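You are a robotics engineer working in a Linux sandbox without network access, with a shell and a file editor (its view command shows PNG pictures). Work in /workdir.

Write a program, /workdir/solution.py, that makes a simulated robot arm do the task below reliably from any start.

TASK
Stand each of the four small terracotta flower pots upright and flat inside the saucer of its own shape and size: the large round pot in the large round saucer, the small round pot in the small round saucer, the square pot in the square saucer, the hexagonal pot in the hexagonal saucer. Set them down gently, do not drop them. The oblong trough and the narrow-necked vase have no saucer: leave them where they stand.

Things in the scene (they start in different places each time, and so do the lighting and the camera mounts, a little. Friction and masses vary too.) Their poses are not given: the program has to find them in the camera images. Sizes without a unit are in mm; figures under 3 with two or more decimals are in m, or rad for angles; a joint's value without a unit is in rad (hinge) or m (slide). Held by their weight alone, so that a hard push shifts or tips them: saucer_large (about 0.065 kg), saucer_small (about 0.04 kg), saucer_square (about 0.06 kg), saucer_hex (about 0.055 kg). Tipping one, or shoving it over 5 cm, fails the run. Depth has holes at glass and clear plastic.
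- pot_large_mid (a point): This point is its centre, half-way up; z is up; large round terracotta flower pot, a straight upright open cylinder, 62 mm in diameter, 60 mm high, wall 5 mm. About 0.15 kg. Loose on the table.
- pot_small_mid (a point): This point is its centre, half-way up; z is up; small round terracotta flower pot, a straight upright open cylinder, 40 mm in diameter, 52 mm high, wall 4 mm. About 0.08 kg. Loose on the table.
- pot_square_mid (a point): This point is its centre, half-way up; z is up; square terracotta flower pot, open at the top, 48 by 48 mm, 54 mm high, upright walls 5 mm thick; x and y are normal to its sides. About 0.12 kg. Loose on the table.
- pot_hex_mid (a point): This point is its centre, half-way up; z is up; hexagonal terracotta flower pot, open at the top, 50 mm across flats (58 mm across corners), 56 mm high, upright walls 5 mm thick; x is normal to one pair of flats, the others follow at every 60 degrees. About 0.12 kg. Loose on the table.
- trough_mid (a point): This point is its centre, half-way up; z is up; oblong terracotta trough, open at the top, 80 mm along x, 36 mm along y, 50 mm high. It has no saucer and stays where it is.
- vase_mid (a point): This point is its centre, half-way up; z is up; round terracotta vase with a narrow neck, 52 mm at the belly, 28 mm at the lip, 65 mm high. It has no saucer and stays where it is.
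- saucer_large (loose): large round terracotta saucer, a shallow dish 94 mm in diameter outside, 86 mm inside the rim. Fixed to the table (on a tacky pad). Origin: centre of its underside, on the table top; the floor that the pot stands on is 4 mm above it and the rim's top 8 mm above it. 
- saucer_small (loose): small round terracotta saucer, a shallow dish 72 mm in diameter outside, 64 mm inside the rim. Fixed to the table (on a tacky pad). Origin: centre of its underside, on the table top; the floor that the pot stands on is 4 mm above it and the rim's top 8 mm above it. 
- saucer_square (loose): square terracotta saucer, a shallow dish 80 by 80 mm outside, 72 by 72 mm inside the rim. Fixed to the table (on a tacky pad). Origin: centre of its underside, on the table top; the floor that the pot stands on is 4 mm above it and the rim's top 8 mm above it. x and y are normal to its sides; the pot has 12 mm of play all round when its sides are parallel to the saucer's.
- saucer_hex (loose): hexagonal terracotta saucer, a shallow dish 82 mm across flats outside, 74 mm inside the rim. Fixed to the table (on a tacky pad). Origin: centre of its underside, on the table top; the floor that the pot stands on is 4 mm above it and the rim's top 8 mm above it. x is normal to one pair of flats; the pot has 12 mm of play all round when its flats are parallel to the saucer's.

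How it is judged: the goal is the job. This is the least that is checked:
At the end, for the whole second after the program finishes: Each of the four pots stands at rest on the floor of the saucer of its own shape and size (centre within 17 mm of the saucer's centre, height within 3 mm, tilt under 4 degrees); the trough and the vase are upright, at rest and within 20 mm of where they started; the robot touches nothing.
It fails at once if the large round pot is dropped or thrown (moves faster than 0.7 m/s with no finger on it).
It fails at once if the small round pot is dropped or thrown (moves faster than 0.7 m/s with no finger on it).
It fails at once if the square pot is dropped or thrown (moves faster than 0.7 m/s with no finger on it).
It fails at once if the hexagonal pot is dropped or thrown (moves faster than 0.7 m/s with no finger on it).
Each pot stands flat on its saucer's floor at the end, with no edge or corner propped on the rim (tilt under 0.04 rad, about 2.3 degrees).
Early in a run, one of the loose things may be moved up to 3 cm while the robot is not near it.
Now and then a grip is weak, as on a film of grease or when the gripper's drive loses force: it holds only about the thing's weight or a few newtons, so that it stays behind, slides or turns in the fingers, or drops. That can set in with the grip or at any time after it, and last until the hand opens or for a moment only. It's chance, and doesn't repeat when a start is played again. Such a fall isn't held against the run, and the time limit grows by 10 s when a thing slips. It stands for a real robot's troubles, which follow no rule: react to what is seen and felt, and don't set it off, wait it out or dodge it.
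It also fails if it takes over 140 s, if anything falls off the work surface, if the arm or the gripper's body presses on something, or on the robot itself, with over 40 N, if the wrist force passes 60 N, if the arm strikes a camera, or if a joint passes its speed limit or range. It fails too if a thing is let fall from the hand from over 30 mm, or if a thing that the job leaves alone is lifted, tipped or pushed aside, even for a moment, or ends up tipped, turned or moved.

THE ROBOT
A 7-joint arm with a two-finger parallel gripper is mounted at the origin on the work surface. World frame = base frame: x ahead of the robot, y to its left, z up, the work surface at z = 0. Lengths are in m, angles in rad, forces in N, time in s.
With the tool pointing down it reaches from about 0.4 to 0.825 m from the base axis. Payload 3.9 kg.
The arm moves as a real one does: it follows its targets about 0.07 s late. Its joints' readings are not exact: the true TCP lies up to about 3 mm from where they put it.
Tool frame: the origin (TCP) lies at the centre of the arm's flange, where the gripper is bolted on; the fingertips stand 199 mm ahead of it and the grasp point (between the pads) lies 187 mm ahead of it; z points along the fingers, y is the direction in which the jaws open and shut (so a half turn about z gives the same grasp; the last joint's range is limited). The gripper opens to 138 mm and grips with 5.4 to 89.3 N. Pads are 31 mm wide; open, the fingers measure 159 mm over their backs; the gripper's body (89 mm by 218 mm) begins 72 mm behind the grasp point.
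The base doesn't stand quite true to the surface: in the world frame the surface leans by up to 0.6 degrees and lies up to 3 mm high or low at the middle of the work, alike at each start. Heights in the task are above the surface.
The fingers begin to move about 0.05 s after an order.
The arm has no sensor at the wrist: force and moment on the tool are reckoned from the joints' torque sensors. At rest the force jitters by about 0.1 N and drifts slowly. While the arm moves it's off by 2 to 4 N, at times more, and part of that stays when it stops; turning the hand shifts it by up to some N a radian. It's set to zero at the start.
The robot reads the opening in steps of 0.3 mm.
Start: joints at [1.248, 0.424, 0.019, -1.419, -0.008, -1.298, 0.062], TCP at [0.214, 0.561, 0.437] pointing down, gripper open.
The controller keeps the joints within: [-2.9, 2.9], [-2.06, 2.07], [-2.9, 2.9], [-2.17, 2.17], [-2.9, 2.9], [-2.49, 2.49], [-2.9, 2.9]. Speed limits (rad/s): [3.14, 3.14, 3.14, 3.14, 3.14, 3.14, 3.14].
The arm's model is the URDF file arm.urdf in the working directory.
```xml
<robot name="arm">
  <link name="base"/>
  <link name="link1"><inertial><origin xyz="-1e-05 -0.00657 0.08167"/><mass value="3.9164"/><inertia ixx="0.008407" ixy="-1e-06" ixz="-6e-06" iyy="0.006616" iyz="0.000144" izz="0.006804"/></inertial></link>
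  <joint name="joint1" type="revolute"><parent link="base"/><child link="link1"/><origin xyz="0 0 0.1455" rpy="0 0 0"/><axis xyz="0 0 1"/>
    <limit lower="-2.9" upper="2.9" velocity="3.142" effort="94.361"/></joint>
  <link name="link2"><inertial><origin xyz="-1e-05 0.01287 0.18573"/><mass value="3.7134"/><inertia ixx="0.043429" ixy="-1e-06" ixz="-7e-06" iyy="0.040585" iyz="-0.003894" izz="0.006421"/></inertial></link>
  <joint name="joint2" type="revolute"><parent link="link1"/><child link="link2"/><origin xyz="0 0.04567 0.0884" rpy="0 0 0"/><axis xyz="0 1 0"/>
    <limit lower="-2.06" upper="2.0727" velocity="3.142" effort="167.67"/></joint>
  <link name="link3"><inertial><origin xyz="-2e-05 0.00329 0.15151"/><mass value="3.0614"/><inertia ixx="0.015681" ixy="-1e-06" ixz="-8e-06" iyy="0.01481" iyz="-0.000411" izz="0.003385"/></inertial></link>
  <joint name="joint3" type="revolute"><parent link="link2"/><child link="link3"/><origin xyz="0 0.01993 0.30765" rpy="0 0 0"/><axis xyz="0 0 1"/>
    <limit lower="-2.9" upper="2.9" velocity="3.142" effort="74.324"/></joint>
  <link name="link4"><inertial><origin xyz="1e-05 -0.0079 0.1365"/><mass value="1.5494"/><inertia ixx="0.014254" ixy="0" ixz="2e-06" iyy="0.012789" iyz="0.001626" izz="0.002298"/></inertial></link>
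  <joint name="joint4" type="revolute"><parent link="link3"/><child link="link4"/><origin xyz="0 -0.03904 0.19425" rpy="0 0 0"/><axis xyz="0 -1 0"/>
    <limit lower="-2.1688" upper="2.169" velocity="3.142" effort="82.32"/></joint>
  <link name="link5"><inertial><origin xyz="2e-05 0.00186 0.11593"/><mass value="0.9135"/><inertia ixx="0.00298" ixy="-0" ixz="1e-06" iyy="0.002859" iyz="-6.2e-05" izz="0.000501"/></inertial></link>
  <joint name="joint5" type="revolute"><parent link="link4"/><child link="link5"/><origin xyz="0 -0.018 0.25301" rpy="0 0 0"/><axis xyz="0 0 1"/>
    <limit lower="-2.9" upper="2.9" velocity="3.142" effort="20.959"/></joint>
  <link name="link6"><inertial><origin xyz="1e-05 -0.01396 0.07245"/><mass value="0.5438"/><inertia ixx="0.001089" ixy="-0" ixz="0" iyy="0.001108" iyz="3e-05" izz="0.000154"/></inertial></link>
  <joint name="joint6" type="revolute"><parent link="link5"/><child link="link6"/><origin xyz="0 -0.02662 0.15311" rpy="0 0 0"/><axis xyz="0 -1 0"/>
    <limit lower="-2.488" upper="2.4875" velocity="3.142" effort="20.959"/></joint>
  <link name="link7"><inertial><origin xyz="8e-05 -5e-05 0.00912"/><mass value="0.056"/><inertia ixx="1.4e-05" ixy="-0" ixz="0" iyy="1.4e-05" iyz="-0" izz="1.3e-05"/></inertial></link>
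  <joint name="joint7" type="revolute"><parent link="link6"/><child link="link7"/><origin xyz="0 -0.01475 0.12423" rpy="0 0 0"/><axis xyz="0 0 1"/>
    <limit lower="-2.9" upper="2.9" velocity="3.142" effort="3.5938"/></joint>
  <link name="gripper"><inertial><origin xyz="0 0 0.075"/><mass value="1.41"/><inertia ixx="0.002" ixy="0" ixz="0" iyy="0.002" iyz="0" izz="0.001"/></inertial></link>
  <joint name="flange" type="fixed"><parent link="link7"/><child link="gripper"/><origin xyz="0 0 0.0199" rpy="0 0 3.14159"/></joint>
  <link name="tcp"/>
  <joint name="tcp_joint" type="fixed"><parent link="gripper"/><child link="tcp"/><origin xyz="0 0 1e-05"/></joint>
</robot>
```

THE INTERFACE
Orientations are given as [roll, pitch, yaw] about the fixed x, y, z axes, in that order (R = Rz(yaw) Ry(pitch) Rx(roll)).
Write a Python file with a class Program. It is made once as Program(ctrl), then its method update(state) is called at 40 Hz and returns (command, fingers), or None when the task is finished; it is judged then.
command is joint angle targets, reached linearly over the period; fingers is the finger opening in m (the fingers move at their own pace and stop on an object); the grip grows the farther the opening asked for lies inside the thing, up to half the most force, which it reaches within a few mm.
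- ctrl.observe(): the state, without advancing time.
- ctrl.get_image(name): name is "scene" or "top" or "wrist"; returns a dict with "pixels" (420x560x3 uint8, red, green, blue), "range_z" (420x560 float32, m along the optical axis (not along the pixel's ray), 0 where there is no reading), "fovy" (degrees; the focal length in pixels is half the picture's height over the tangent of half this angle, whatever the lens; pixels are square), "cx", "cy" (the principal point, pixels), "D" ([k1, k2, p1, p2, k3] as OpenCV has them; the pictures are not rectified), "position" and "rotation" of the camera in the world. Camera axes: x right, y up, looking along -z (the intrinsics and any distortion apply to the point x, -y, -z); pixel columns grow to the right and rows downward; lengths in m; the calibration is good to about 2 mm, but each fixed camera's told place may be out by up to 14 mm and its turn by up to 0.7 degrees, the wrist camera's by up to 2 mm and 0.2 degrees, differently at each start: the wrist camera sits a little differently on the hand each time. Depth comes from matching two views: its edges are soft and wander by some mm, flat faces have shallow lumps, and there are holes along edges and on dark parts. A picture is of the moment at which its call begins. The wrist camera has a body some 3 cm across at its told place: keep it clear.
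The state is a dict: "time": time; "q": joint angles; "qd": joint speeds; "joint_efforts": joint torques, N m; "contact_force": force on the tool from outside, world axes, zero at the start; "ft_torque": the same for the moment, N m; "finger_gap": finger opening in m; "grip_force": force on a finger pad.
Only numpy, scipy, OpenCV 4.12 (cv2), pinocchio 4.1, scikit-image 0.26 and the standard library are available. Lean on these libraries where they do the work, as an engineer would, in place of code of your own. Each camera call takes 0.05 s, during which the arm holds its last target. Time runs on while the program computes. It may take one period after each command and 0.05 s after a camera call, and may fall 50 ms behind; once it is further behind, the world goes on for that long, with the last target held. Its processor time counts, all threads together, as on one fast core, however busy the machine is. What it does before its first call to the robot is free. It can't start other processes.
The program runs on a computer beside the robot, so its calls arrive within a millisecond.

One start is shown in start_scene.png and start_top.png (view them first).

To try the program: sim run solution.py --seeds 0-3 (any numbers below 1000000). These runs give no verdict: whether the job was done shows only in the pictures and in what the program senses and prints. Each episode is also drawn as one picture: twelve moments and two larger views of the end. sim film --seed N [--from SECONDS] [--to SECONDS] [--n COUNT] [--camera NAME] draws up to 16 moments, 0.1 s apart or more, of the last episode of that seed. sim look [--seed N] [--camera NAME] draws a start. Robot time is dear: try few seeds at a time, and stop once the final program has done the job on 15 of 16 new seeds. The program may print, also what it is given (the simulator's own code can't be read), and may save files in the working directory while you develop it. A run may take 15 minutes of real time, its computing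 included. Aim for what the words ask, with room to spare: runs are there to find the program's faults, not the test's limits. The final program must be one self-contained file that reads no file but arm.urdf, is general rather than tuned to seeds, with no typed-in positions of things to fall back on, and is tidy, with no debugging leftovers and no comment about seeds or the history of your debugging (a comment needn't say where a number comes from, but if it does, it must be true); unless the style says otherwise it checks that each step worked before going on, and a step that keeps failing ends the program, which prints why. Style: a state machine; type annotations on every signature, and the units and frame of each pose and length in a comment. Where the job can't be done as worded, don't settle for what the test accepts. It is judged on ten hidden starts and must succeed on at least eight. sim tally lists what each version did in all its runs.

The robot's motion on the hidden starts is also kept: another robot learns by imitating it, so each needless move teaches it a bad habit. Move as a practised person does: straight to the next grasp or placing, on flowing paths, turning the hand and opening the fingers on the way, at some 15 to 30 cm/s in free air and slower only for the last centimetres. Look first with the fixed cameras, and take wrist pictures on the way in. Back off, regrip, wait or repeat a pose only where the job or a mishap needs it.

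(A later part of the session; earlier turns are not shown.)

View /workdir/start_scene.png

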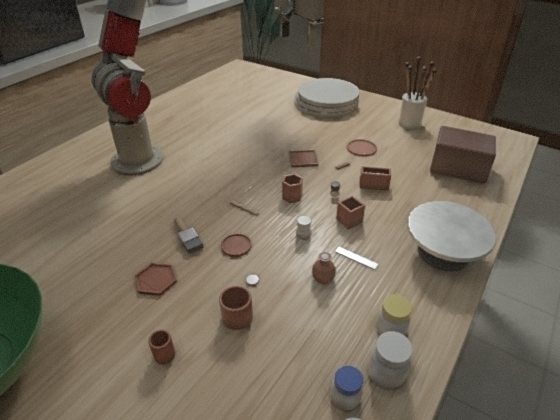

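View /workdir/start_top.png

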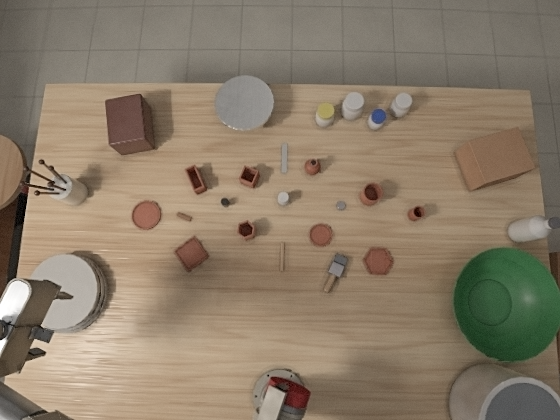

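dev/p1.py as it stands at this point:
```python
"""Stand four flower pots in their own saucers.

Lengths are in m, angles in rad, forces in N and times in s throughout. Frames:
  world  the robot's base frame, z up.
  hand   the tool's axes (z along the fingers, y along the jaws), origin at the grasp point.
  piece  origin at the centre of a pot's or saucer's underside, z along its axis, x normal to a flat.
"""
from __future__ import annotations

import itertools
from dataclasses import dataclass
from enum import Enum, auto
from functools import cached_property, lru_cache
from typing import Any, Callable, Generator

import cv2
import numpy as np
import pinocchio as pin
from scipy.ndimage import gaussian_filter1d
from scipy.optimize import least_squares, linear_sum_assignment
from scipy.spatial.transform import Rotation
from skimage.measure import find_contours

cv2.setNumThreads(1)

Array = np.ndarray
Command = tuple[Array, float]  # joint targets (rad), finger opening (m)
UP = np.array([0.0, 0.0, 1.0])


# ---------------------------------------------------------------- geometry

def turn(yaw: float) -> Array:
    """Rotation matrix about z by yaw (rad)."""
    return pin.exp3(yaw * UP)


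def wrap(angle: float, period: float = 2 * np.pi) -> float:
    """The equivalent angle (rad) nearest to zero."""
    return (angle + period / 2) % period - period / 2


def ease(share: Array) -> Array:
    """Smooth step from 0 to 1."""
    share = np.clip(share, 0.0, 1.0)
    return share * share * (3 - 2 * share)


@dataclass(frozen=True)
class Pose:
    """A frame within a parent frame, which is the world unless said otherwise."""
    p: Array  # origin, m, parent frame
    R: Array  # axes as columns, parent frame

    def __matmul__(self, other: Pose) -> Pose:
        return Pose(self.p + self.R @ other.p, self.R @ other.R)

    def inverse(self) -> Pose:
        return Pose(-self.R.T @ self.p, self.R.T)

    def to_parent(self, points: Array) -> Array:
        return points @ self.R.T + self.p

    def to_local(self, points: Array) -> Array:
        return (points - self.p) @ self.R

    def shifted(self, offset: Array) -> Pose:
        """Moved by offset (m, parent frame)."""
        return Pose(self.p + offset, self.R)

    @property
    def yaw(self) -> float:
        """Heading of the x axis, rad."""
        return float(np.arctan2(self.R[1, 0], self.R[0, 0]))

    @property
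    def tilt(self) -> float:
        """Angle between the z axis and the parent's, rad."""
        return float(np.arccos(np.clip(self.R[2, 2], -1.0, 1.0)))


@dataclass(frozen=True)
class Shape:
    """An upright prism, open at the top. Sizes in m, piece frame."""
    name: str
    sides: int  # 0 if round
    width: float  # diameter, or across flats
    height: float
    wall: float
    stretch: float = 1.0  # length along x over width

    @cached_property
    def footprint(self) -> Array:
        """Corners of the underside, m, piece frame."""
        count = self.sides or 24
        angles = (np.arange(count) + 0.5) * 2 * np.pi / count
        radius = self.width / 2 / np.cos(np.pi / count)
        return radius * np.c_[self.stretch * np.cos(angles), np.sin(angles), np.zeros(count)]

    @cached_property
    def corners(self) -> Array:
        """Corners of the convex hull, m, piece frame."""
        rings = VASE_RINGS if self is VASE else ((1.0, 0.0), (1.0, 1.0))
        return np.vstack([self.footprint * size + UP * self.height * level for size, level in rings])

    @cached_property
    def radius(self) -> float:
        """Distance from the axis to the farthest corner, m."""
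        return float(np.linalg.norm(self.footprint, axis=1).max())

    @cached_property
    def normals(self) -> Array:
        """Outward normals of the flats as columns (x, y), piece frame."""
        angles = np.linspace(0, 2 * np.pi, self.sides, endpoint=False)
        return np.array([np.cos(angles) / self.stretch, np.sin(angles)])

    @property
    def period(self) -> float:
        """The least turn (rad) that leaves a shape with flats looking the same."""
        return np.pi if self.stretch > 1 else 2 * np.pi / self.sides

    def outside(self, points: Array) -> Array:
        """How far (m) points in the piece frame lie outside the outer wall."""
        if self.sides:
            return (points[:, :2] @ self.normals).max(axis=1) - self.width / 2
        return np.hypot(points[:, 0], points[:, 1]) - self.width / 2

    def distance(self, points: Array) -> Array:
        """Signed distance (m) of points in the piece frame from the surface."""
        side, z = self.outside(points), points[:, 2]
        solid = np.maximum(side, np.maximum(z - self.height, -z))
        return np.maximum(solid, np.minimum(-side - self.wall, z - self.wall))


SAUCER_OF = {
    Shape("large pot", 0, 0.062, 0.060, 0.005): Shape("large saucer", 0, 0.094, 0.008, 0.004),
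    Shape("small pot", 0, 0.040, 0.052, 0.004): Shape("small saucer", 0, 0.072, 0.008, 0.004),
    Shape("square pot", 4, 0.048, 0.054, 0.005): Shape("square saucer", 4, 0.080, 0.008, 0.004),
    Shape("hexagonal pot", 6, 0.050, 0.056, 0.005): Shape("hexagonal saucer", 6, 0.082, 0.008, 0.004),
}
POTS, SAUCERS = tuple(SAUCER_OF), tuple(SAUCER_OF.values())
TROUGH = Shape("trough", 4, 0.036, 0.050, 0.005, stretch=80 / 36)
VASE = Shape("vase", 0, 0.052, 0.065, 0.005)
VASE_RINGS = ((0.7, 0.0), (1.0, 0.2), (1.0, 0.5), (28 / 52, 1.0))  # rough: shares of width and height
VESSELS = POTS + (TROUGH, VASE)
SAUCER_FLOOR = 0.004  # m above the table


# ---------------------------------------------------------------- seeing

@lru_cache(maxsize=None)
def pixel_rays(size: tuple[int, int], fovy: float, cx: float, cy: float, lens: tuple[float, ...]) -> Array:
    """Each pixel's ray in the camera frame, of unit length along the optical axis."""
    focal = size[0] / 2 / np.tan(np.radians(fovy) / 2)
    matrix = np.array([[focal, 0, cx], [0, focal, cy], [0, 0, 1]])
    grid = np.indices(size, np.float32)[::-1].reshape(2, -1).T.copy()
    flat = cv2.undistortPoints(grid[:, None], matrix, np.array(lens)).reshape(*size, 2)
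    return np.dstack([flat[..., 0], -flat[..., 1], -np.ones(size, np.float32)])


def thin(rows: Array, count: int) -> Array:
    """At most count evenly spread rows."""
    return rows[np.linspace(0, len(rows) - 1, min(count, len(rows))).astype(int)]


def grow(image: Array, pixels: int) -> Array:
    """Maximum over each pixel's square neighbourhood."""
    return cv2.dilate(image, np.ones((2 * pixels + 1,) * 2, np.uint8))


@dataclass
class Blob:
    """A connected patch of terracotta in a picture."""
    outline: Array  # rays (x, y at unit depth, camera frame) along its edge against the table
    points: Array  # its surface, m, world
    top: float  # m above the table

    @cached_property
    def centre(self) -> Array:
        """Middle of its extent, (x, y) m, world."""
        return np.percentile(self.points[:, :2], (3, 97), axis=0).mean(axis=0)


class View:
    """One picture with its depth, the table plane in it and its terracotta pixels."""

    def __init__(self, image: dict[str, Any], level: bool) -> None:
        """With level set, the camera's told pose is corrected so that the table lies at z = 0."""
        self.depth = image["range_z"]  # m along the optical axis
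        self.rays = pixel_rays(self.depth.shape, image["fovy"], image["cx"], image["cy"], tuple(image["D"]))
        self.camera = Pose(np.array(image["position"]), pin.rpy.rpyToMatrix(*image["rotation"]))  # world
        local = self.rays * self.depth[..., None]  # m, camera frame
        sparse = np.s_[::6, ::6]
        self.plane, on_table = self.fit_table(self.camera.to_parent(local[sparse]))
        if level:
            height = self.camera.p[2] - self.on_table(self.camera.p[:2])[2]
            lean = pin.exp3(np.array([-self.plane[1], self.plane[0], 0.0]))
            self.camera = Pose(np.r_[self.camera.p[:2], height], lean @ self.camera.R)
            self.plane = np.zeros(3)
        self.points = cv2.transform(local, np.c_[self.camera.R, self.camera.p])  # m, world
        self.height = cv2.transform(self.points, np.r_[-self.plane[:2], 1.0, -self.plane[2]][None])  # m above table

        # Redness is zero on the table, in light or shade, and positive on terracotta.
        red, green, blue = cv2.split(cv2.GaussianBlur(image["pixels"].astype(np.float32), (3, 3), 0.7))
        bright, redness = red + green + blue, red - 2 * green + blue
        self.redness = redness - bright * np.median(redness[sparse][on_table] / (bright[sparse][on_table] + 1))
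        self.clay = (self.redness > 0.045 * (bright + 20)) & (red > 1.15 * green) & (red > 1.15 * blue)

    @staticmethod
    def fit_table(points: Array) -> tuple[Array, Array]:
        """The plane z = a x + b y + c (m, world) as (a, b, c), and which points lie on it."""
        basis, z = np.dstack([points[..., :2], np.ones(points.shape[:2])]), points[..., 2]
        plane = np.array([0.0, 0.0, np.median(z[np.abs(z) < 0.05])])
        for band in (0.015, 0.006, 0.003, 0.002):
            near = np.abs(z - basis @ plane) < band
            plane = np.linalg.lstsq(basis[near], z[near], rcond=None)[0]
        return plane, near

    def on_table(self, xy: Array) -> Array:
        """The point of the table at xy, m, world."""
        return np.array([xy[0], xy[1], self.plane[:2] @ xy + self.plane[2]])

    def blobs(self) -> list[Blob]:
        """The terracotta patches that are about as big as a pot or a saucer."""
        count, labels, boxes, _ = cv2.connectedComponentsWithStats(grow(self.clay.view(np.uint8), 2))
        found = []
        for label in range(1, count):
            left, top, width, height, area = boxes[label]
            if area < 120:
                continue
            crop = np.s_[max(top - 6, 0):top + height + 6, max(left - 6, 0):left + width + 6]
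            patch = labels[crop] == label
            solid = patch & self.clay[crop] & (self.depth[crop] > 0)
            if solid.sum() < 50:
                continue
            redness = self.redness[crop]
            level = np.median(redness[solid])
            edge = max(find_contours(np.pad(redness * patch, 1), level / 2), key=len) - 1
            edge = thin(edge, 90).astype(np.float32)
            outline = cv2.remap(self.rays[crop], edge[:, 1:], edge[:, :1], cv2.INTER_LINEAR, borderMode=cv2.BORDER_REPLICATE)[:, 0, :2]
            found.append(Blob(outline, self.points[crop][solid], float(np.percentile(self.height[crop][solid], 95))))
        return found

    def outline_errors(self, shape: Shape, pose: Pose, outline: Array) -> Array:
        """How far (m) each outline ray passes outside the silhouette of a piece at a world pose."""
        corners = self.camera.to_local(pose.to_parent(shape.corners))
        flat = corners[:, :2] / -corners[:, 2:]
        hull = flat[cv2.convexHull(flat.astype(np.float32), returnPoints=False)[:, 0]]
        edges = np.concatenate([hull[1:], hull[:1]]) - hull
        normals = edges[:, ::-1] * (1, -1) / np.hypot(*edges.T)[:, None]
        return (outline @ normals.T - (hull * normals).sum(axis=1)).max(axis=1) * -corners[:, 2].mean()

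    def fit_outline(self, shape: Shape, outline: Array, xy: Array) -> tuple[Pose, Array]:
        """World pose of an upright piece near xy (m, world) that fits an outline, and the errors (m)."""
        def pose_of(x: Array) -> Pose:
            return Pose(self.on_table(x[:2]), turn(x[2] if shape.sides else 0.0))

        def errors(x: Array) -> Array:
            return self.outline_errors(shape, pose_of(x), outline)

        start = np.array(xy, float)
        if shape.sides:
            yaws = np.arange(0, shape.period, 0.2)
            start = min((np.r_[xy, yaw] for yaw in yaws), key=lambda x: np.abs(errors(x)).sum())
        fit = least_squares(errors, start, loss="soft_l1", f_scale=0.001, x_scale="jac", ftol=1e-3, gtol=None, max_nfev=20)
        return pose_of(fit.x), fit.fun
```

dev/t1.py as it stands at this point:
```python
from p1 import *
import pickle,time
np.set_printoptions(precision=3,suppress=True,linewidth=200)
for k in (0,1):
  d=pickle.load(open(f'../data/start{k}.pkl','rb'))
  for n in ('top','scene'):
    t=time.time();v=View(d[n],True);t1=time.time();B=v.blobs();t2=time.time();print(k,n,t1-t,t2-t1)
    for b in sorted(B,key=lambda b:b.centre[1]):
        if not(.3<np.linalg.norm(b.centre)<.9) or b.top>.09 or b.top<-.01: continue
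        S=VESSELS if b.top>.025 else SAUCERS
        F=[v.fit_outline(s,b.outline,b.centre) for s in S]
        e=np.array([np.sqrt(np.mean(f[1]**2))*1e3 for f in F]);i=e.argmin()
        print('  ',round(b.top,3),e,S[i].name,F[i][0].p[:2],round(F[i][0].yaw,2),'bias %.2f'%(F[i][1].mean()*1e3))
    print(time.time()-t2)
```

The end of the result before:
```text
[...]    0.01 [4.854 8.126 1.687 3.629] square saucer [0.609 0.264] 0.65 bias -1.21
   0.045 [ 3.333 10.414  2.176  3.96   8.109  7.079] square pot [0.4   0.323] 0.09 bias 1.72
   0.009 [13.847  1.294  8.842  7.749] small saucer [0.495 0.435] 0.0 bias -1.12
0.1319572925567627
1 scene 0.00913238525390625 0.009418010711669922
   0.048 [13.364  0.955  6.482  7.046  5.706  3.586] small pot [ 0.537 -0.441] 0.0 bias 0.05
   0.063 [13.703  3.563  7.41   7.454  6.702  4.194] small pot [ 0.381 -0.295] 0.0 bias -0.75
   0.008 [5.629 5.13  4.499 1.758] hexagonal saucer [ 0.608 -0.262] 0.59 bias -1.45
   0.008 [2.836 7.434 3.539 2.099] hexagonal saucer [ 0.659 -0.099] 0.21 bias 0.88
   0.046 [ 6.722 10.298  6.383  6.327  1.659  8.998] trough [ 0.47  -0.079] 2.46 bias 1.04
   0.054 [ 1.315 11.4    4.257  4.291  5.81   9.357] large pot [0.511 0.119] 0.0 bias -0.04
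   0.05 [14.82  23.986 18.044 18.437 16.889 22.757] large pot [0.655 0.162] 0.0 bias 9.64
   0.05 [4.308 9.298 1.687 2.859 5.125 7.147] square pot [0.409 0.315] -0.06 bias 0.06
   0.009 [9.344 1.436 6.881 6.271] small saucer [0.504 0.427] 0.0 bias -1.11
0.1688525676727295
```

```bash
cd /workdir/dev; python3 - <<'E'
s=open('p1.py').read()
s=s.replace("        self.clay = (self.redness > 0.045 * (bright + 20)) &","        self.redness /= bright + 20\n        self.clay = (self.redness > 0.045) &")
s=s.replace("level = np.median(redness[solid])","level = np.percentile(redness[solid], 40)")
open('p1.py','w').write(s)
s=open('t1.py').read()
s=s.replace("np.sqrt(np.mean(f[1]**2))*1e3","np.hypot(f[1].std(),.4*f[1].mean())*1e3")
open('t1.py','w').write(s)
E
OMP_NUM_THREADS=1 python3 t1.py
```

```text
0 top 0.05524158477783203 0.010042667388916016
   0.008 [4.36  5.67  0.929 4.39 ] square saucer [ 0.503 -0.447] 1.28 bias -0.86
   0.008 [3.037 3.038 3.799 0.85 ] hexagonal saucer [ 0.639 -0.301] 0.88 bias -0.63
   0.008 [0.724 3.773 4.075 2.114] large saucer [ 0.407 -0.275] 0.0 bias -1.65
   0.047 [1.739 3.407 2.627 1.342 7.732 1.886] hexagonal pot [ 0.505 -0.097] 0.61 bias 1.55
   0.042 [11.421  0.819  3.759  5.731  5.007  3.823] small pot [ 0.691 -0.074] 0.0 bias -1.24
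   0.048 [3.43  4.215 0.862 2.405 8.18  2.938] square pot [0.683 0.084] 0.78 bias 0.08
   0.008 [9.927 0.632 6.385 5.895] small saucer [0.502 0.101] 0.0 bias -1.36
   0.048 [4.828 2.841 2.376 0.771 6.95  2.202] hexagonal pot [0.629 0.299] 0.59 bias -0.78
   0.043 [8.934 9.899 7.098 8.903 0.982 7.979] trough [0.395 0.311] 2.9 bias -0.85
   0.067 [9.485 2.955 5.435 6.122 6.285 1.289] vase [0.553 0.432] 0.0 bias -2.03
0.18376398086547852
0 scene 0.04652523994445801 0.01070713996887207
   0.007 [4.266 5.439 0.771 4.004] square saucer [ 0.499 -0.453] 1.27 bias -0.92
   0.008 [3.152 3.224 3.83  0.818] hexagonal saucer [ 0.634 -0.306] 0.88 bias -0.87
   0.007 [1.506 4.21  3.491 1.595] large saucer [ 0.4  -0.28] 0.0 bias -2.32
   0.054 [1.681 4.024 2.349 1.516 6.202 4.477] hexagonal pot [ 0.496 -0.099] 0.31 bias 1.54
   0.047 [11.677  1.042  3.866  6.472  4.897  3.154] small pot [ 0.684 -0.078] 0.0 bias -1.97
   0.05 [4.572 4.205 1.139 2.032 6.068 3.845] square pot [0.678 0.08 ] 0.69 bias -0.84
   0.009 [8.401 1.113 4.143 5.184] small saucer [0.494 0.097] 0.0 bias -2.00
   0.053 [4.904 2.539 1.883 1.429 4.916 2.893] hexagonal pot [0.622 0.295] 0.41 bias -0.98
   0.046 [7.319 8.502 5.13  6.537 2.32  8.223] trough [0.388 0.306] 2.73 bias -2.22
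   0.053 [11.759  3.43   4.722  5.177  5.402  3.932] small pot [0.545 0.43 ] 0.0 bias -1.91
0.18357515335083008
1 top 0.010325431823730469 0.00616765022277832
   0.041 [10.31   1.118  4.713  6.184  5.229  3.463] small pot [ 0.526 -0.431] 0.0 bias -1.36
   0.066 [9.187 2.504 4.743 4.77  6.765 1.174] vase [ 0.37  -0.286] 0.0 bias -1.64
   0.008 [3.677 2.673 3.794 0.966] hexagonal saucer [ 0.597 -0.254] 0.6 bias -1.23
   0.008 [0.691 4.231 3.993 2.13 ] large saucer [ 0.649 -0.09 ] 0.0 bias -1.33
   0.039 [7.786 9.07  8.001 7.649 1.168 8.975] trough [ 0.46  -0.073] 2.41 bias 0.51
   0.047 [1.381 4.05  3.078 1.98  7.248 3.099] large pot [0.499 0.125] 0.0 bias -2.11
   0.047 [4.757 2.552 2.673 1.406 6.379 2.738] hexagonal pot [0.661 0.128] 0.91 bias -0.88
   0.01 [3.792 4.819 0.89  3.898] square saucer [0.608 0.263] 0.65 bias -0.62
   0.045 [4.579 3.635 1.266 2.185 6.131 2.676] square pot [0.399 0.321] -0.04 bias -1.62
   0.009 [9.634 0.63  5.751 5.398] small saucer [0.494 0.435] 0.0 bias -0.67
0.11699914932250977
1 scene 0.00739288330078125 0.007069826126098633
   0.048 [11.152  0.765  3.7    4.704  5.273  2.894] small pot [ 0.537 -0.442] 0.0 bias -1.22
   0.063 [9.926 3.616 4.717 4.776 6.633 2.189] vase [ 0.381 -0.297] 0.0 bias -3.05
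   0.008 [3.291 3.094 3.784 0.729] hexagonal saucer [ 0.608 -0.264] 0.59 bias -1.11
   0.008 [1.094 4.419 3.41  1.796] large saucer [ 0.659 -0.099] 0.0 bias -1.75
   0.046 [6.156 6.367 5.728 5.766 0.763 6.53 ] trough [ 0.47  -0.082] 2.42 bias -0.21
   0.054 [1.384 4.707 2.307 1.543 5.556 4.531] large pot [0.509 0.119] 0.0 bias -1.87
   0.05 [13.142 15.274 13.361 14.052 12.4   16.105] trough [0.657 0.149] 2.15 bias 12.09
   0.05 [5.23  4.492 1.533 2.265 5.558 3.86 ] square pot [0.409 0.31 ] 0.18 bias -1.32
   0.009 [6.858 0.706 5.017 3.965] small saucer [0.504 0.425] 0.0 bias -1.36
0.1326146125793457
```

```bash
cd /workdir/dev; python3 - <<'E'
s=open('p1.py').read()
a=s.index("        # Redness is zero"); b=s.index("    @staticmethod\n    def fit_table")
s=s[:a]+'''        # Redness is scaled to be 0 on the table, in light or shade, and about 1 on terracotta.
        red, green, blue = cv2.split(cv2.GaussianBlur(image["pixels"].astype(np.float32), (3, 3), 0.7))
        redness = (red - 2 * green + blue) / (red + green + blue + 20)
        redness -= np.median(redness[sparse][on_table])
        reddish = (red > 1.12 * green) & (red > 1.15 * blue) & (redness > 0.045)
        inner = (grow((~reddish).view(np.uint8), 1) == 0) & (np.abs(self.height) < 0.05)
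        self.redness = redness / (np.percentile(redness[inner], 40) if inner.sum() > 100 else 0.11)
        self.clay = reddish & (self.redness > EDGE_REDNESS)

'''+s[b:]
a=s.index("    def blobs"); b=s.index("    def outline_errors")
s=s[:a]+'''    def blobs(self, mask: Array, hidden: Array | None = None) -> list[Blob]:
        """The connected patches of a pixel mask. Outlines leave out the hidden pixels."""
        count, labels, boxes, _ = cv2.connectedComponentsWithStats(grow(mask.view(np.uint8), 2))
        found = []
        for label in np.flatnonzero(boxes[1:count, 4] > 120) + 1:
            left, top, width, height, _ = boxes[label]
            crop = np.s_[top:top + height, left:left + width]
            patch = labels[crop] == label
            solid = patch & mask[crop] & (self.depth[crop] > 0)
            if solid.sum() < 50:
                continue
            edge = max(find_contours(np.pad(self.redness[crop] * patch, 1), EDGE_REDNESS), key=len)
            edge = thin(edge, 120) + (top - 1, left - 1)  # row, column
            edge = edge[((edge > 2) & (edge < np.array(mask.shape) - 3)).all(axis=1)]
            if hidden is not None:
                edge = edge[~hidden[tuple(edge.round().astype(int).T)]]
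            outline = np.stack([map_coordinates(self.rays[..., k], edge.T, order=1) for k in (0, 1)], axis=1)
            found.append(Blob(outline, self.points[crop][solid], float(np.percentile(self.height[crop][solid], 95))))
        return found

'''+s[b:]
s=s.replace("import gaussian_filter1d","import gaussian_filter1d, map_coordinates")
s=s.replace("@lru_cache(maxsize=None)","EDGE_REDNESS = 0.42  # redness at a piece's outline\n\n\n@lru_cache(maxsize=None)")
open('p1.py','w').write(s)
s=open('t1.py').read()
s=s.replace("v.blobs()","v.blobs(v.clay)").replace(".4*f[1]",".7*f[1]")
open('t1.py','w').write(s)
E
OMP_NUM_THREADS=1 python3 t1.py
```

```text
0 top 0.06012463569641113 0.007175445556640625
   0.008 [4.372 8.127 0.916 4.887] square saucer [ 0.504 -0.447] 1.28 bias 0.11
   0.008 [3.02  5.372 3.898 0.904] hexagonal saucer [ 0.639 -0.301] 0.88 bias 0.36
   0.008 [0.625 7.213 4.294 2.97 ] large saucer [ 0.407 -0.275] 0.0 bias -0.78
   0.047 [1.561 7.094 3.101 2.461 7.756 4.187] large pot [ 0.504 -0.097] 0.0 bias -1.81
   0.042 [12.952  1.499  5.686  5.759  5.283  5.208] small pot [ 0.69  -0.074] 0.0 bias -1.98
   0.048 [4.295 5.975 0.902 2.371 8.274 3.959] square pot [0.683 0.083] 0.77 bias -0.35
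   0.008 [11.065  0.52   6.231  6.354] small saucer [0.501 0.101] 0.0 bias -0.63
   0.048 [5.59  4.573 2.418 0.865 6.964 3.034] hexagonal pot [0.629 0.299] 0.6 bias -0.73
   0.043 [ 8.926 11.905  7.354  9.269  1.121  9.196] trough [0.395 0.311] 2.9 bias -0.92
   0.067 [10.954  3.027  6.506  7.034  6.538  2.353] vase [0.554 0.433] 0.0 bias -2.52
0.12828373908996582
0 scene 0.0370481014251709 0.0070383548736572266
   0.007 [4.243 8.071 0.928 4.374] square saucer [ 0.499 -0.453] 1.28 bias 0.60
   0.008 [2.605 6.079 3.964 0.902] hexagonal saucer [ 0.634 -0.305] 0.91 bias 0.63
   0.007 [0.805 7.066 3.687 2.324] large saucer [ 0.401 -0.281] 0.0 bias -0.95
   0.054 [1.315 6.979 3.016 2.333 6.417 6.286] large pot [ 0.496 -0.1  ] 0.0 bias -1.70
   0.047 [12.584  1.232  5.144  5.381  5.069  3.647] small pot [ 0.684 -0.078] 0.0 bias -1.61
   0.05 [4.737 5.865 1.017 2.011 6.019 4.854] square pot [0.678 0.08 ] 0.71 bias -0.57
   0.009 [9.094 0.91  6.575 4.831] small saucer [0.495 0.096] 0.0 bias -1.21
   0.053 [4.123 4.872 2.122 1.374 4.757 3.999] hexagonal pot [0.622 0.295] 0.16 bias -0.02
   0.046 [7.249 9.918 5.129 6.579 2.069 8.822] trough [0.388 0.306] 2.77 bias -1.73
   0.053 [10.622  3.041  4.502  5.059  5.87   2.59 ] vase [0.548 0.424] 0.0 bias -2.69
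0.11844229698181152
1 top 0.028044939041137695 0.009824037551879883
   0.041 [11.584  1.212  6.037  6.866  5.468  3.465] small pot [ 0.526 -0.431] 0.0 bias -0.93
   0.066 [9.942 2.65  5.397 4.157 6.068 1.685] vase [ 0.369 -0.286] 0.0 bias -2.01
   0.008 [3.655 4.748 3.827 0.875] hexagonal saucer [ 0.597 -0.254] 0.59 bias -0.28
   0.008 [0.558 7.312 4.22  3.032] large saucer [ 0.649 -0.09 ] 0.0 bias -0.53
   0.039 [ 7.785 11.125  8.338  8.082  1.186  9.891] trough [ 0.46  -0.073] 2.41 bias 0.41
   0.047 [1.146 7.468 3.679 3.078 7.869 5.164] large pot [0.499 0.126] 0.0 bias -1.04
   0.047 [6.186 3.989 2.741 1.634 6.461 3.036] hexagonal pot [0.661 0.128] 0.88 bias -1.18
   0.01 [3.971 7.305 1.081 4.31 ] square saucer [0.608 0.263] 0.64 bias -0.06
   0.046 [4.493 5.728 1.056 2.224 6.558 3.635] square pot [0.398 0.321] 0.02 bias -0.85
   0.009 [10.286  0.589  5.784  5.646] small saucer [0.494 0.435] 0.0 bias 0.20
0.19698619842529297
1 scene 0.010900735855102539 0.010048151016235352
   0.048 [10.6    0.875  4.229  4.473  6.048  2.619] small pot [ 0.537 -0.442] 0.0 bias 0.90
   0.063 [9.883 3.624 4.647 4.891 6.904 1.281] vase [ 0.383 -0.298] 0.0 bias -1.02
   0.008 [2.28  6.063 3.683 0.926] hexagonal saucer [ 0.609 -0.264] 0.58 bias 0.94
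   0.008 [0.695 8.128 4.196 3.25 ] large saucer [ 0.66  -0.099] 0.0 bias 0.47
   0.046 [6.097 8.635 6.037 6.043 1.81  7.858] trough [ 0.471 -0.082] 2.47 bias 1.52
   0.054 [1.183 8.741 4.208 3.95  6.497 7.633] large pot [0.511 0.117] 0.0 bias 1.03
   0.05 [14.5   20.19  16.437 16.671 15.411 19.877] large pot [0.656 0.156] 0.0 bias 11.29
   0.05 [3.75  7.657 1.183 2.794 5.766 5.913] square pot [0.409 0.311] -0.05 bias 0.68
   0.009 [6.778 0.675 4.045 3.157] small saucer [0.504 0.425] 0.0 bias 0.75
0.18136930465698242
```

```bash
cd /workdir/dev; cat > p2.py <<'E'


def fit_surface(shape: Shape, points: Array, start: Pose, free: list[int]) -> tuple[Pose, float]:
    """Fit a pot to surface points (m, in the parent frame of start); also the share of points it explains.

    free lists what may change: 0-2 shift it along, and 3-5 turn it about, the parent's x, y and z.
    """
    middle = UP * shape.height / 2

    def pose_of(x: Array) -> Pose:
        step = np.zeros(6)
        step[free] = x
        R = pin.exp3(step[3:] * 0.3) @ start.R
        return Pose(start.to_parent(middle) + step[:3] * 0.01 - R @ middle, R)

    def errors(x: Array) -> Array:
        return shape.distance(pose_of(x).to_local(points))

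    fit = least_squares(errors, np.zeros(len(free)), loss="soft_l1", f_scale=0.001, ftol=1e-3, gtol=None, max_nfev=20)
    return pose_of(fit.x), float(np.mean(np.abs(fit.fun) < 0.0025))


class Scene:
    """Where everything is believed to be."""

    def __init__(self, top: View, side: View) -> None:
        self.poses: dict[Shape, Pose] = {}  # world
        self.errors: dict[Shape, Array] = {}  # (x, y) m, world: wrist camera's fix less the survey's
        self.offset = np.zeros(3)  # m, world: correction so far applied to the survey
        top_blobs, side_blobs = ([blob for blob in view.blobs(view.clay)
                                  if -0.01 < blob.top < 0.085 and 0.3 < np.linalg.norm(blob.centre) < 0.88]
                                 for view in (top, side))
        disagreement = [np.zeros(3)]
        for shapes, tall in ((VESSELS, True), (SAUCERS, False)):
            blobs = [blob for blob in top_blobs if (blob.top > 0.025) == tall]
            if len(blobs) < len(shapes):
                raise Failure("the top camera does not show all the pots and saucers")
            fits = [self.match(top, blob, shapes) for blob in blobs]
            seconds = [self.match(side, min(side_blobs, key=lambda b: np.linalg.norm(b.centre - blob.centre)), shapes) for blob in blobs]
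            costs = np.array([cost + (other if other.min() < 0.003 else 0) for (_, cost), (_, other) in zip(fits, seconds)])
            for row, column in zip(*linear_sum_assignment(costs)):
                self.poses[shapes[column]] = fits[row][0][column]
                disagreement.append(seconds[row][0][column].p - fits[row][0][column].p)
        self.clutter = self.find_clutter(top)  # m, world
        self.shift(np.median(disagreement, axis=0) / 2)

    @staticmethod
    def match(view: View, blob: Blob, shapes: tuple[Shape, ...]) -> tuple[list[Pose], Array]:
        """Each shape's best world pose on a blob, and how badly (m) it fits there."""
        fits = [view.fit_outline(shape, blob.outline, blob.centre) for shape in shapes]
        costs = [np.hypot(errors.std(), 0.7 * errors.mean()) + 0.2 * max(0.0, abs(shape.height - 0.006 - blob.top) - 0.007)
                 for shape, (_, errors) in zip(shapes, fits)]
        return [pose for pose, _ in fits], np.array(costs)

    def find_clutter(self, view: View) -> Array:
        """The highest point (m, world) in each cell of the table that holds something other than a piece."""
        raised = ((view.height > 0.012) & (view.height < 0.21) & (view.depth > 0)).view(np.uint8)
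        points = view.points[cv2.morphologyEx(raised, cv2.MORPH_OPEN, np.ones((2, 2), np.uint8)) & raised > 0]
        for shape, pose in self.poses.items():
            points = points[np.linalg.norm(points[:, :2] - pose.p[:2], axis=1) > shape.radius + 0.012]
        points = points[np.argsort(-points[:, 2])]
        cells = np.round(points[:, :2] / 0.008) @ (1000, 1)
        return points[np.unique(cells, return_index=True)[1]].astype(float)

    def shift(self, offset: Array) -> None:
        """Move all that only the fixed cameras have seen by offset (m, world)."""
        self.clutter += offset
        for shape in self.poses.keys() - self.errors.keys():
            self.poses[shape] = self.poses[shape].shifted(offset)

    def fix(self, shape: Shape, pose: Pose) -> None:
        """Take a world pose measured with the wrist camera, and correct the survey by it."""
        if shape not in self.errors:
            self.errors[shape] = pose.p - self.poses[shape].p + self.offset
            offset = np.median([np.zeros(3), *self.errors.values()], axis=0)
            self.shift(offset - self.offset)
            self.offset = offset
        self.poses[shape] = pose

    def obstacles(self, *but: Shape) -> Array:
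        """Points (m, world) on everything except the given pieces."""
        return np.vstack([self.clutter] + [pose.to_parent(shape.corners) for shape, pose in self.poses.items() if shape not in but])

    def sight_pot(self, view: View, pot: Shape) -> bool:
        guess = self.poses[pot]
        blobs = [b for b in view.blobs(view.clay & (view.height > 0.014)) if np.linalg.norm(b.centre - guess.p[:2]) < 0.06]
        if not blobs:
            return False
        blob = max(blobs, key=lambda b: len(b.points))
        pose, share = fit_surface(pot, thin(blob.points, 400), Pose(view.on_table(blob.centre), guess.R), [0, 1, 5] if pot.sides else [0, 1])
        print(pot.name, np.round(pose.p, 4), np.round(pose.p - guess.p, 4), round(wrap(pose.yaw - guess.yaw), 3), share)
        if share < 0.5:
            return False
        self.fix(pot, pose)
        return True

    def sight_saucer(self, view: View, saucer: Shape) -> bool:
        guess = self.poses[saucer]
        raised = ((view.height > 0.016) & (view.depth > 0)).view(np.uint8)
        blobs = view.blobs(view.clay & (grow(raised, 2) == 0), grow(raised, 7) > 0)
        blobs = [b for b in blobs if np.linalg.norm(b.centre - guess.p[:2]) < 0.07]
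        if not blobs:
            return False
        outline = max(blobs, key=lambda b: len(b.points)).outline
        if len(outline) < 20:
            return False
        pose, errors = view.fit_outline(saucer, outline, guess.p[:2])
        share = np.mean(np.abs(errors) < 0.002)
        print(saucer.name, np.round(pose.p, 4), np.round(pose.p - guess.p, 4), round(wrap(pose.yaw - guess.yaw), 3), share, len(outline))
        if share < 0.7:
            return False
        self.fix(saucer, pose)
        return True


# ---------------------------------------------------------------- moving

PERIOD = 0.025  # s between commands
GRASP_REACH = 0.187  # m from the flange to the grasp point
FINGER_TIP = 0.012  # m from the grasp point to the fingertips
DOWN = np.diag([1.0, -1.0, -1.0])  # the hand pointing down, at zero yaw
CRUISE, CREEP = 0.28, 0.02  # m/s
ACCELERATION = 0.8  # m/s^2
TURN_LEVER = 0.18  # m of travel that takes as long as 1 rad of turning


class Failure(Exception):
    """The job cannot go on."""


class Arm:
    """Kinematics of the grasp point."""

    def __init__(self) -> None:
        self.model = pin.buildModelFromUrdf("arm.urdf")
        self.data = self.model.createData()
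        self.tcp = self.model.getFrameId("tcp")

    def hand(self, q: Array) -> Pose:
        """World pose of the hand at joint angles q (rad)."""
        pin.framesForwardKinematics(self.model, self.data, q)
        flange = self.data.oMf[self.tcp]
        return Pose(flange.translation + GRASP_REACH * flange.rotation[:, 2], flange.rotation.copy())

    def solve(self, hand: Pose, q: Array, steps: int) -> Array:
        """Joint angles (rad) near q for a world pose of the hand, keeping the elbow up."""
        for _ in range(steps):
            now = self.hand(q)
            error = np.r_[hand.p - now.p, pin.log3(hand.R @ now.R.T)]
            J = pin.computeFrameJacobian(self.model, self.data, q, self.tcp, pin.LOCAL_WORLD_ALIGNED)
            J[:3] -= pin.skew(GRASP_REACH * now.R[:, 2]) @ J[3:]
            posture = -0.01 * q * (0, 0, 1, 0, 1, 0, 0)
            step = posture + J.T @ np.linalg.solve(J @ J.T + 1e-4 * np.eye(6), error - J @ posture)
            q = q + step / max(1.0, np.abs(step).max() / 0.4)
        return q


class Move:
    """A flowing path of the hand: up, across at a given height and down, turning on the way."""

    def __init__(self, start: Pose, goal: Pose, height: float, creep: float = 0.0) -> None:
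        """Poses and height (m) are in the world; the last creep metres are taken slowly."""
        over_start, over_goal = (np.r_[pose.p[:2], max(height, pose.p[2])] for pose in (start, goal))
        across = over_goal - over_start
        bend = across * min(0.5, 0.11 / max(np.linalg.norm(across), 1e-9))
        t = np.linspace(0, 1, 60)[:, None]
        rise, fall = (UP * np.clip(over[2] - pose.p[2] - 0.03, 0.0, 0.06) for over, pose in ((over_start, start), (over_goal, goal)))
        points = np.vstack([start.p, over_start - rise * (1 - t) ** 2 + bend * t ** 2,
                            over_goal - bend * (1 - t) ** 2 - fall * t ** 2, goal.p])
        length = self.running_length(points)
        even = np.linspace(0, length[-1], max(int(length[-1] / 0.002), 10))
        self.points = np.stack([np.interp(even, length, axis) for axis in points.T], axis=1)  # m, world
        first = min(0.03, over_start[2] - start.p[2])
        last = length[-1] - min(0.05, over_goal[2] - goal.p[2])
        self.turns = ease((even - first) / max(last - first, 1e-6))[:, None] * pin.log3(goal.R @ start.R.T)  # rad, world, from the start
        self.start, self.goal, self.creep = start, goal, creep
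        self.progress = self.speed = 0.0  # m along the path, m/s
        self.pace()

    @staticmethod
    def running_length(points: Array) -> Array:
        return np.r_[0.0, np.cumsum(np.linalg.norm(np.diff(points, axis=0), axis=1) + 1e-9)]

    def pace(self) -> None:
        """Set the speed allowed along the path: lower in bends and near the end."""
        path = np.c_[self.points, TURN_LEVER * self.turns]
        self.length = self.running_length(path)
        bend = np.linalg.norm(np.gradient(np.gradient(path, self.length, axis=0), self.length, axis=0), axis=1)
        left = self.length[-1] - self.length
        limit = np.minimum(CRUISE, np.sqrt(1.5 * ACCELERATION / (gaussian_filter1d(bend, 2) + 1e-6)))
        limit = np.minimum(limit, CREEP + 4.0 * np.maximum(left - self.creep, 0.0))
        braking = 2 * ACCELERATION * self.length
        self.limit = np.sqrt(np.minimum.accumulate((limit ** 2 + braking)[::-1])[::-1] - braking)

    def retarget(self, goal: Pose, settled: float) -> None:
        """Bend the rest of the path to a new world goal, to be in line settled metres before it."""
        span = max(self.left - settled, 0.3 * self.left, 1e-6)
        blend = ease((self.length - self.progress) / span)[:, None]
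        self.points = self.points + blend * (goal.p - self.goal.p)
        self.turns = self.turns + blend * (pin.log3(goal.R @ self.start.R.T) - self.turns[-1])
        self.goal = goal
        self.pace()

    @property
    def left(self) -> float:
        """Length of path still to go, m."""
        return float(self.length[-1] - self.progress)

    def step(self) -> Pose:
        """The hand's world pose one period on."""
        allowed = np.interp(self.progress + self.speed * PERIOD, self.length, self.limit)
        self.speed = float(np.clip(allowed, self.speed - 3 * ACCELERATION * PERIOD, self.speed + ACCELERATION * PERIOD))
        self.progress = min(self.progress + self.speed * PERIOD, self.length[-1])
        point, turned = (np.array([np.interp(self.progress, self.length, axis) for axis in rows.T]) for rows in (self.points, self.turns))
        return Pose(point, pin.exp3(turned) @ self.start.R)


def clearance(hand: Pose, opening: float, obstacles: Array) -> float:
    """Least distance (m) from obstacle points (m, world) to the fingers and body of the hand (world pose)."""
    local = hand.to_local(obstacles)
    gaps = []
    for half_x, half_y, front in ((0.016, opening / 2 + 0.014, FINGER_TIP), (0.02, opening / 2 + 0.035, -0.035), (0.045, 0.11, -0.072)):
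        beyond = np.c_[np.abs(local[:, :2]) - (half_x, half_y), local[:, 2] - front]
        gaps.append(np.linalg.norm(np.maximum(beyond, 0.0), axis=1).min(initial=1.0))
    return float(min(gaps))


def travel_height(start: Array, goal: Array, hang: float, obstacles: Array) -> float:
    """Height (m, world) of the grasp point that clears what lies between two points (m, world).

    hang is how far (m) the fingers or their load reach below the grasp point.
    """
    along, offsets = (goal - start)[:2], obstacles[:, :2] - start[:2]
    share = np.clip(offsets @ along / max(along @ along, 1e-9), 0, 1)
    aside = np.linalg.norm(offsets - share[:, None] * along, axis=1)
    under_load = obstacles[aside < 0.075, 2].max(initial=0.025) + hang
    under_body = obstacles[aside < 0.14, 2].max(initial=0.0) - 0.072
    return float(max(under_load, under_body) + 0.03)
E
cat > p3.py <<'E'


class Program:
    def __init__(self, ctrl):
        self.arm=Arm(); self.ctrl=ctrl
        self.state=ctrl.observe(); self.q=np.array(self.state['q']); self.hand=self.arm.hand(self.q); self.opening=0.138
        self.steps=self.run()
    def update(self,state):
        self.state=state
        return next(self.steps,None)
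    def command(self,hand):
        self.hand=hand; self.q=self.arm.solve(hand,self.q,3); return self.q,self.opening
    def wrist(self): return View(self.ctrl.get_image('wrist'),False)
    def run(self):
        sc=Scene(View(self.ctrl.get_image('top'),True),View(self.ctrl.get_image('scene'),True))
        for s,p in sc.poses.items(): print(s.name,np.round(p.p,3),round(p.yaw,2))
        todo=list(POTS)
        while todo:
            pot=min(todo,key=lambda p:np.linalg.norm(sc.poses[p].p-self.hand.p)); todo.remove(pot); sa=SAUCER_OF[pot]
            op=pot.width+.03; gz=pot.height-.02
            def best(s,z,ref):
                P=sc.poses[s]; ob=sc.obstacles(pot,sa); ob=ob[np.linalg.norm(ob-P.p,axis=1)<.22]
                ys=P.yaw+np.arange(s.sides)*s.period if s.sides else ref+np.arange(24)*np.pi/12
                ys=[y for y in ys if abs(wrap(y-np.arctan2(P.p[1],P.p[0])))<2]
                return min((Pose(P.p+UP*z,turn(y)@DOWN) for y in ys),key=lambda h:abs(wrap(h.yaw-ref))+100*max(0,.02-clearance(h,op,ob)))
            g=best(pot,gz,np.arctan2(*sc.poses[pot].p[1::-1]))
            m=Move(self.hand,g,max(.125,travel_height(self.hand.p,g.p,.012,sc.obstacles())))
            looks=[.19,.125,.07]
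            while m.left>0:
                if m.progress>.04: self.opening=op
                if looks and m.left<looks[0]:
                    looks.pop(0)
                    if sc.sight_pot(self.wrist(),pot): m.retarget(best(pot,gz,m.goal.yaw),.04)
                yield self.command(m.step())
            for i in range(22):
                self.opening=max(pot.width-.008,self.opening-.004); yield self.command(self.hand)
            print('grip',self.state['finger_gap'],self.state['grip_force'])
            g=best(sa,gz+.004-.004,self.hand.yaw)
            m=Move(self.hand,g,travel_height(self.hand.p,g.p,gz,sc.obstacles(pot)),.006)
            looks=[.18,.11,.05];F=[]
            while m.left>0:
                if looks and m.left<looks[0]:
                    looks.pop(0)
                    if sc.sight_saucer(self.wrist(),sa): m.retarget(best(sa,gz,m.goal.yaw),.02)
                F.append(self.state['contact_force'][2])
                if m.left<.015 and F[-1]-np.median(F[-10:])>4: print('touch',m.left); break
                yield self.command(m.step())
            h=Pose(np.r_[self.hand.p[:2],self.arm.hand(self.state['q']).p[2]],self.hand.R)
            for i in range(16):
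                self.opening=min(op,self.opening+.004); yield self.command(h)
            sc.poses[pot]=sc.poses[sa]; sc.sight_pot(self.wrist(),pot)
        m=Move(self.hand,self.hand.shifted(UP*.07),0)
        while m.left>0: yield self.command(m.step())
E
cat > log.py <<'E'


import pickle as _pk, os as _os, time as _t
_P=Program
class _C:
    def __init__(s,c,L): s.c=c; s.L=L
    def observe(s): return s.c.observe()
    def get_image(s,n):
        st=s.c.observe(); im=s.c.get_image(n); s.L['img'].append((n,st,im)); return im
class Program:
    def __init__(s,c):
        s.L={'img':[],'st':[]}; s.p=_P(_C(c,s.L))
        s.d=f"/workdir/data/run{len([f for f in _os.listdir('/workdir/data') if f.startswith('run')])}.pkl"; print(s.d)
        s.f=open(s.d,'wb')
    def update(s,st):
        t=_t.process_time(); r=s.p.update(st)
        s.L['st'].append((st,r,_t.process_time()-t,str(getattr(s.p,'phase',''))))
        _pk.dump(s.L,s.f); s.f.flush(); s.L['img'].clear(); s.L['st'].clear()
        return r
E
cat >> common.py <<'E'
def load(k):
    L={'img':[],'st':[]};f=open(f'/workdir/data/run{k}.pkl','rb')
    while True:
        try: x=pickle.load(f)
        except Exception: return L
        L['img']+=x['img'];L['st']+=x['st']
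E
cat p1.py p2.py p3.py log.py > trial.py; cd ..; sim run dev/trial.py --seeds 0
```

```text
seed 0: ran (28.11 s, 0.23 s of it while the program computed)
  peaks (forces smoothed over 0.04 s; joint_speed as a share of its limit): {'wrist_N': 9.22, 'joint_speed': 0.45}
  printed:
    /workdir/data/run0.pkl
    square pot [0.68  0.081 0.   ] 0.78
    small pot [ 0.688 -0.077  0.   ] 0.0
    hexagonal pot [0.626 0.297 0.   ] 0.57
    vase [0.549 0.43  0.   ] 0.0
    large pot [ 0.501 -0.099  0.   ] 0.0
    trough [0.391 0.309 0.   ] 2.9
    hexagonal saucer [ 0.636 -0.303  0.   ] 0.88
    square saucer [ 0.501 -0.449  0.   ] 1.27
    small saucer [0.498 0.098 0.   ] 0.0
    large saucer [ 0.404 -0.278  0.   ] 0.0
    hexagonal pot [0.6262 0.2969 0.0065] [-0.0001  0.0001  0.0065] 0.14 0.9575
    hexagonal pot [0.6266 0.2962 0.0065] [ 0.0005 -0.0007 -0.    ] 0.035 0.955
    hexagonal pot [0.6264 0.2954 0.0064] [-0.0002 -0.0008 -0.0001] -0.053 0.965
    grip 0.055836000000000004 44.629631053430785
    hexagonal saucer [ 0.6414 -0.3048  0.0079] [ 0.0057 -0.0018  0.0047] 0.027 1.0 60
    touch 0.0011748202796623142
    hexagonal pot [ 0.6439 -0.3064  0.0075] [ 0.0025 -0.0016 -0.0004] 0.009 0.7125
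    small pot [ 0.6986 -0.0653  0.0081] [0.0109 0.0115 0.0015] 0.0 0.97
    small pot [ 0.6983 -0.0641  0.0081] [-0.0002  0.0013  0.0001] 0.0 0.965
    small pot [ 0.6985 -0.0637  0.008 ] [ 0.0001  0.0003 -0.0001] 0.0 0.9525
    grip 0.039501 44.6544912243553
    small saucer [0.4978 0.0967 0.0058] [-0.0031 -0.0017 -0.0015] 0.0 1.0 43
    small saucer [0.4986 0.0975 0.0055] [ 0.0008  0.0007 -0.0003] 0.0 1.0 56
    small pot [0.4994 0.0957 0.0049] [ 0.0008 -0.0017 -0.0005] 0.0 0.76
    square pot [0.6811 0.0812 0.0074] [ 0.0009 -0.0001  0.0008] 0.022 0.955
    square pot [0.682  0.0803 0.0074] [ 0.0008 -0.0008  0.0001] 0.016 0.965
    square pot [0.6827 0.0795 0.0074] [ 0.0007 -0.0008 -0.0001] -0.005 0.97
    grip 0.048114000000000004 44.03695838558633
    square saucer [ 0.5064 -0.4503  0.0071] [ 0.0054 -0.0013  0.0001] 0.008 1.0 99
    square saucer [ 0.5055 -0.4503  0.0071] [-0.0009  0.     -0.    ] 0.001 1.0 68
    square saucer [ 0.5047 -0.4507  0.0069] [-0.0008 -0.0004 -0.0001] 0.002 1.0 62
    touch 0.0020941476249115576
    square pot [ 0.5102 -0.4545  0.0066] [ 0.0055 -0.0038 -0.0004] 0.038 0.675
    large pot [ 0.505  -0.1042  0.0065] [ 0.0031 -0.005  -0.0006] 0.0 0.93
    large pot [ 0.5011 -0.1009  0.0065] [-0.0039  0.0033 -0.    ] 0.0 0.96
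    large pot [ 0.5019 -0.0998  0.0063] [ 0.0007  0.0011 -0.0002] 0.0 0.9175
    grip 0.060291000000000004 44.64883924461901
    large saucer [ 0.4076 -0.2794  0.0053] [ 0.0016 -0.0009 -0.0015] 0.0 0.9701492537313433 67
    large saucer [ 0.4074 -0.2793  0.0054] [-0.0002  0.0001  0.0001] 0.0 1.0 66
    large saucer [ 0.4064 -0.2798  0.0055] [-0.001  -0.0005  0.0001] 0.0 1.0 57
    touch 0.002177595703273194
    large pot [ 0.4052 -0.2837  0.0051] [-0.0013 -0.004  -0.0004] 0.0 0.8025
seed 0 drawn, picture: /workdir/pics/film_3_0.png
1 run
```

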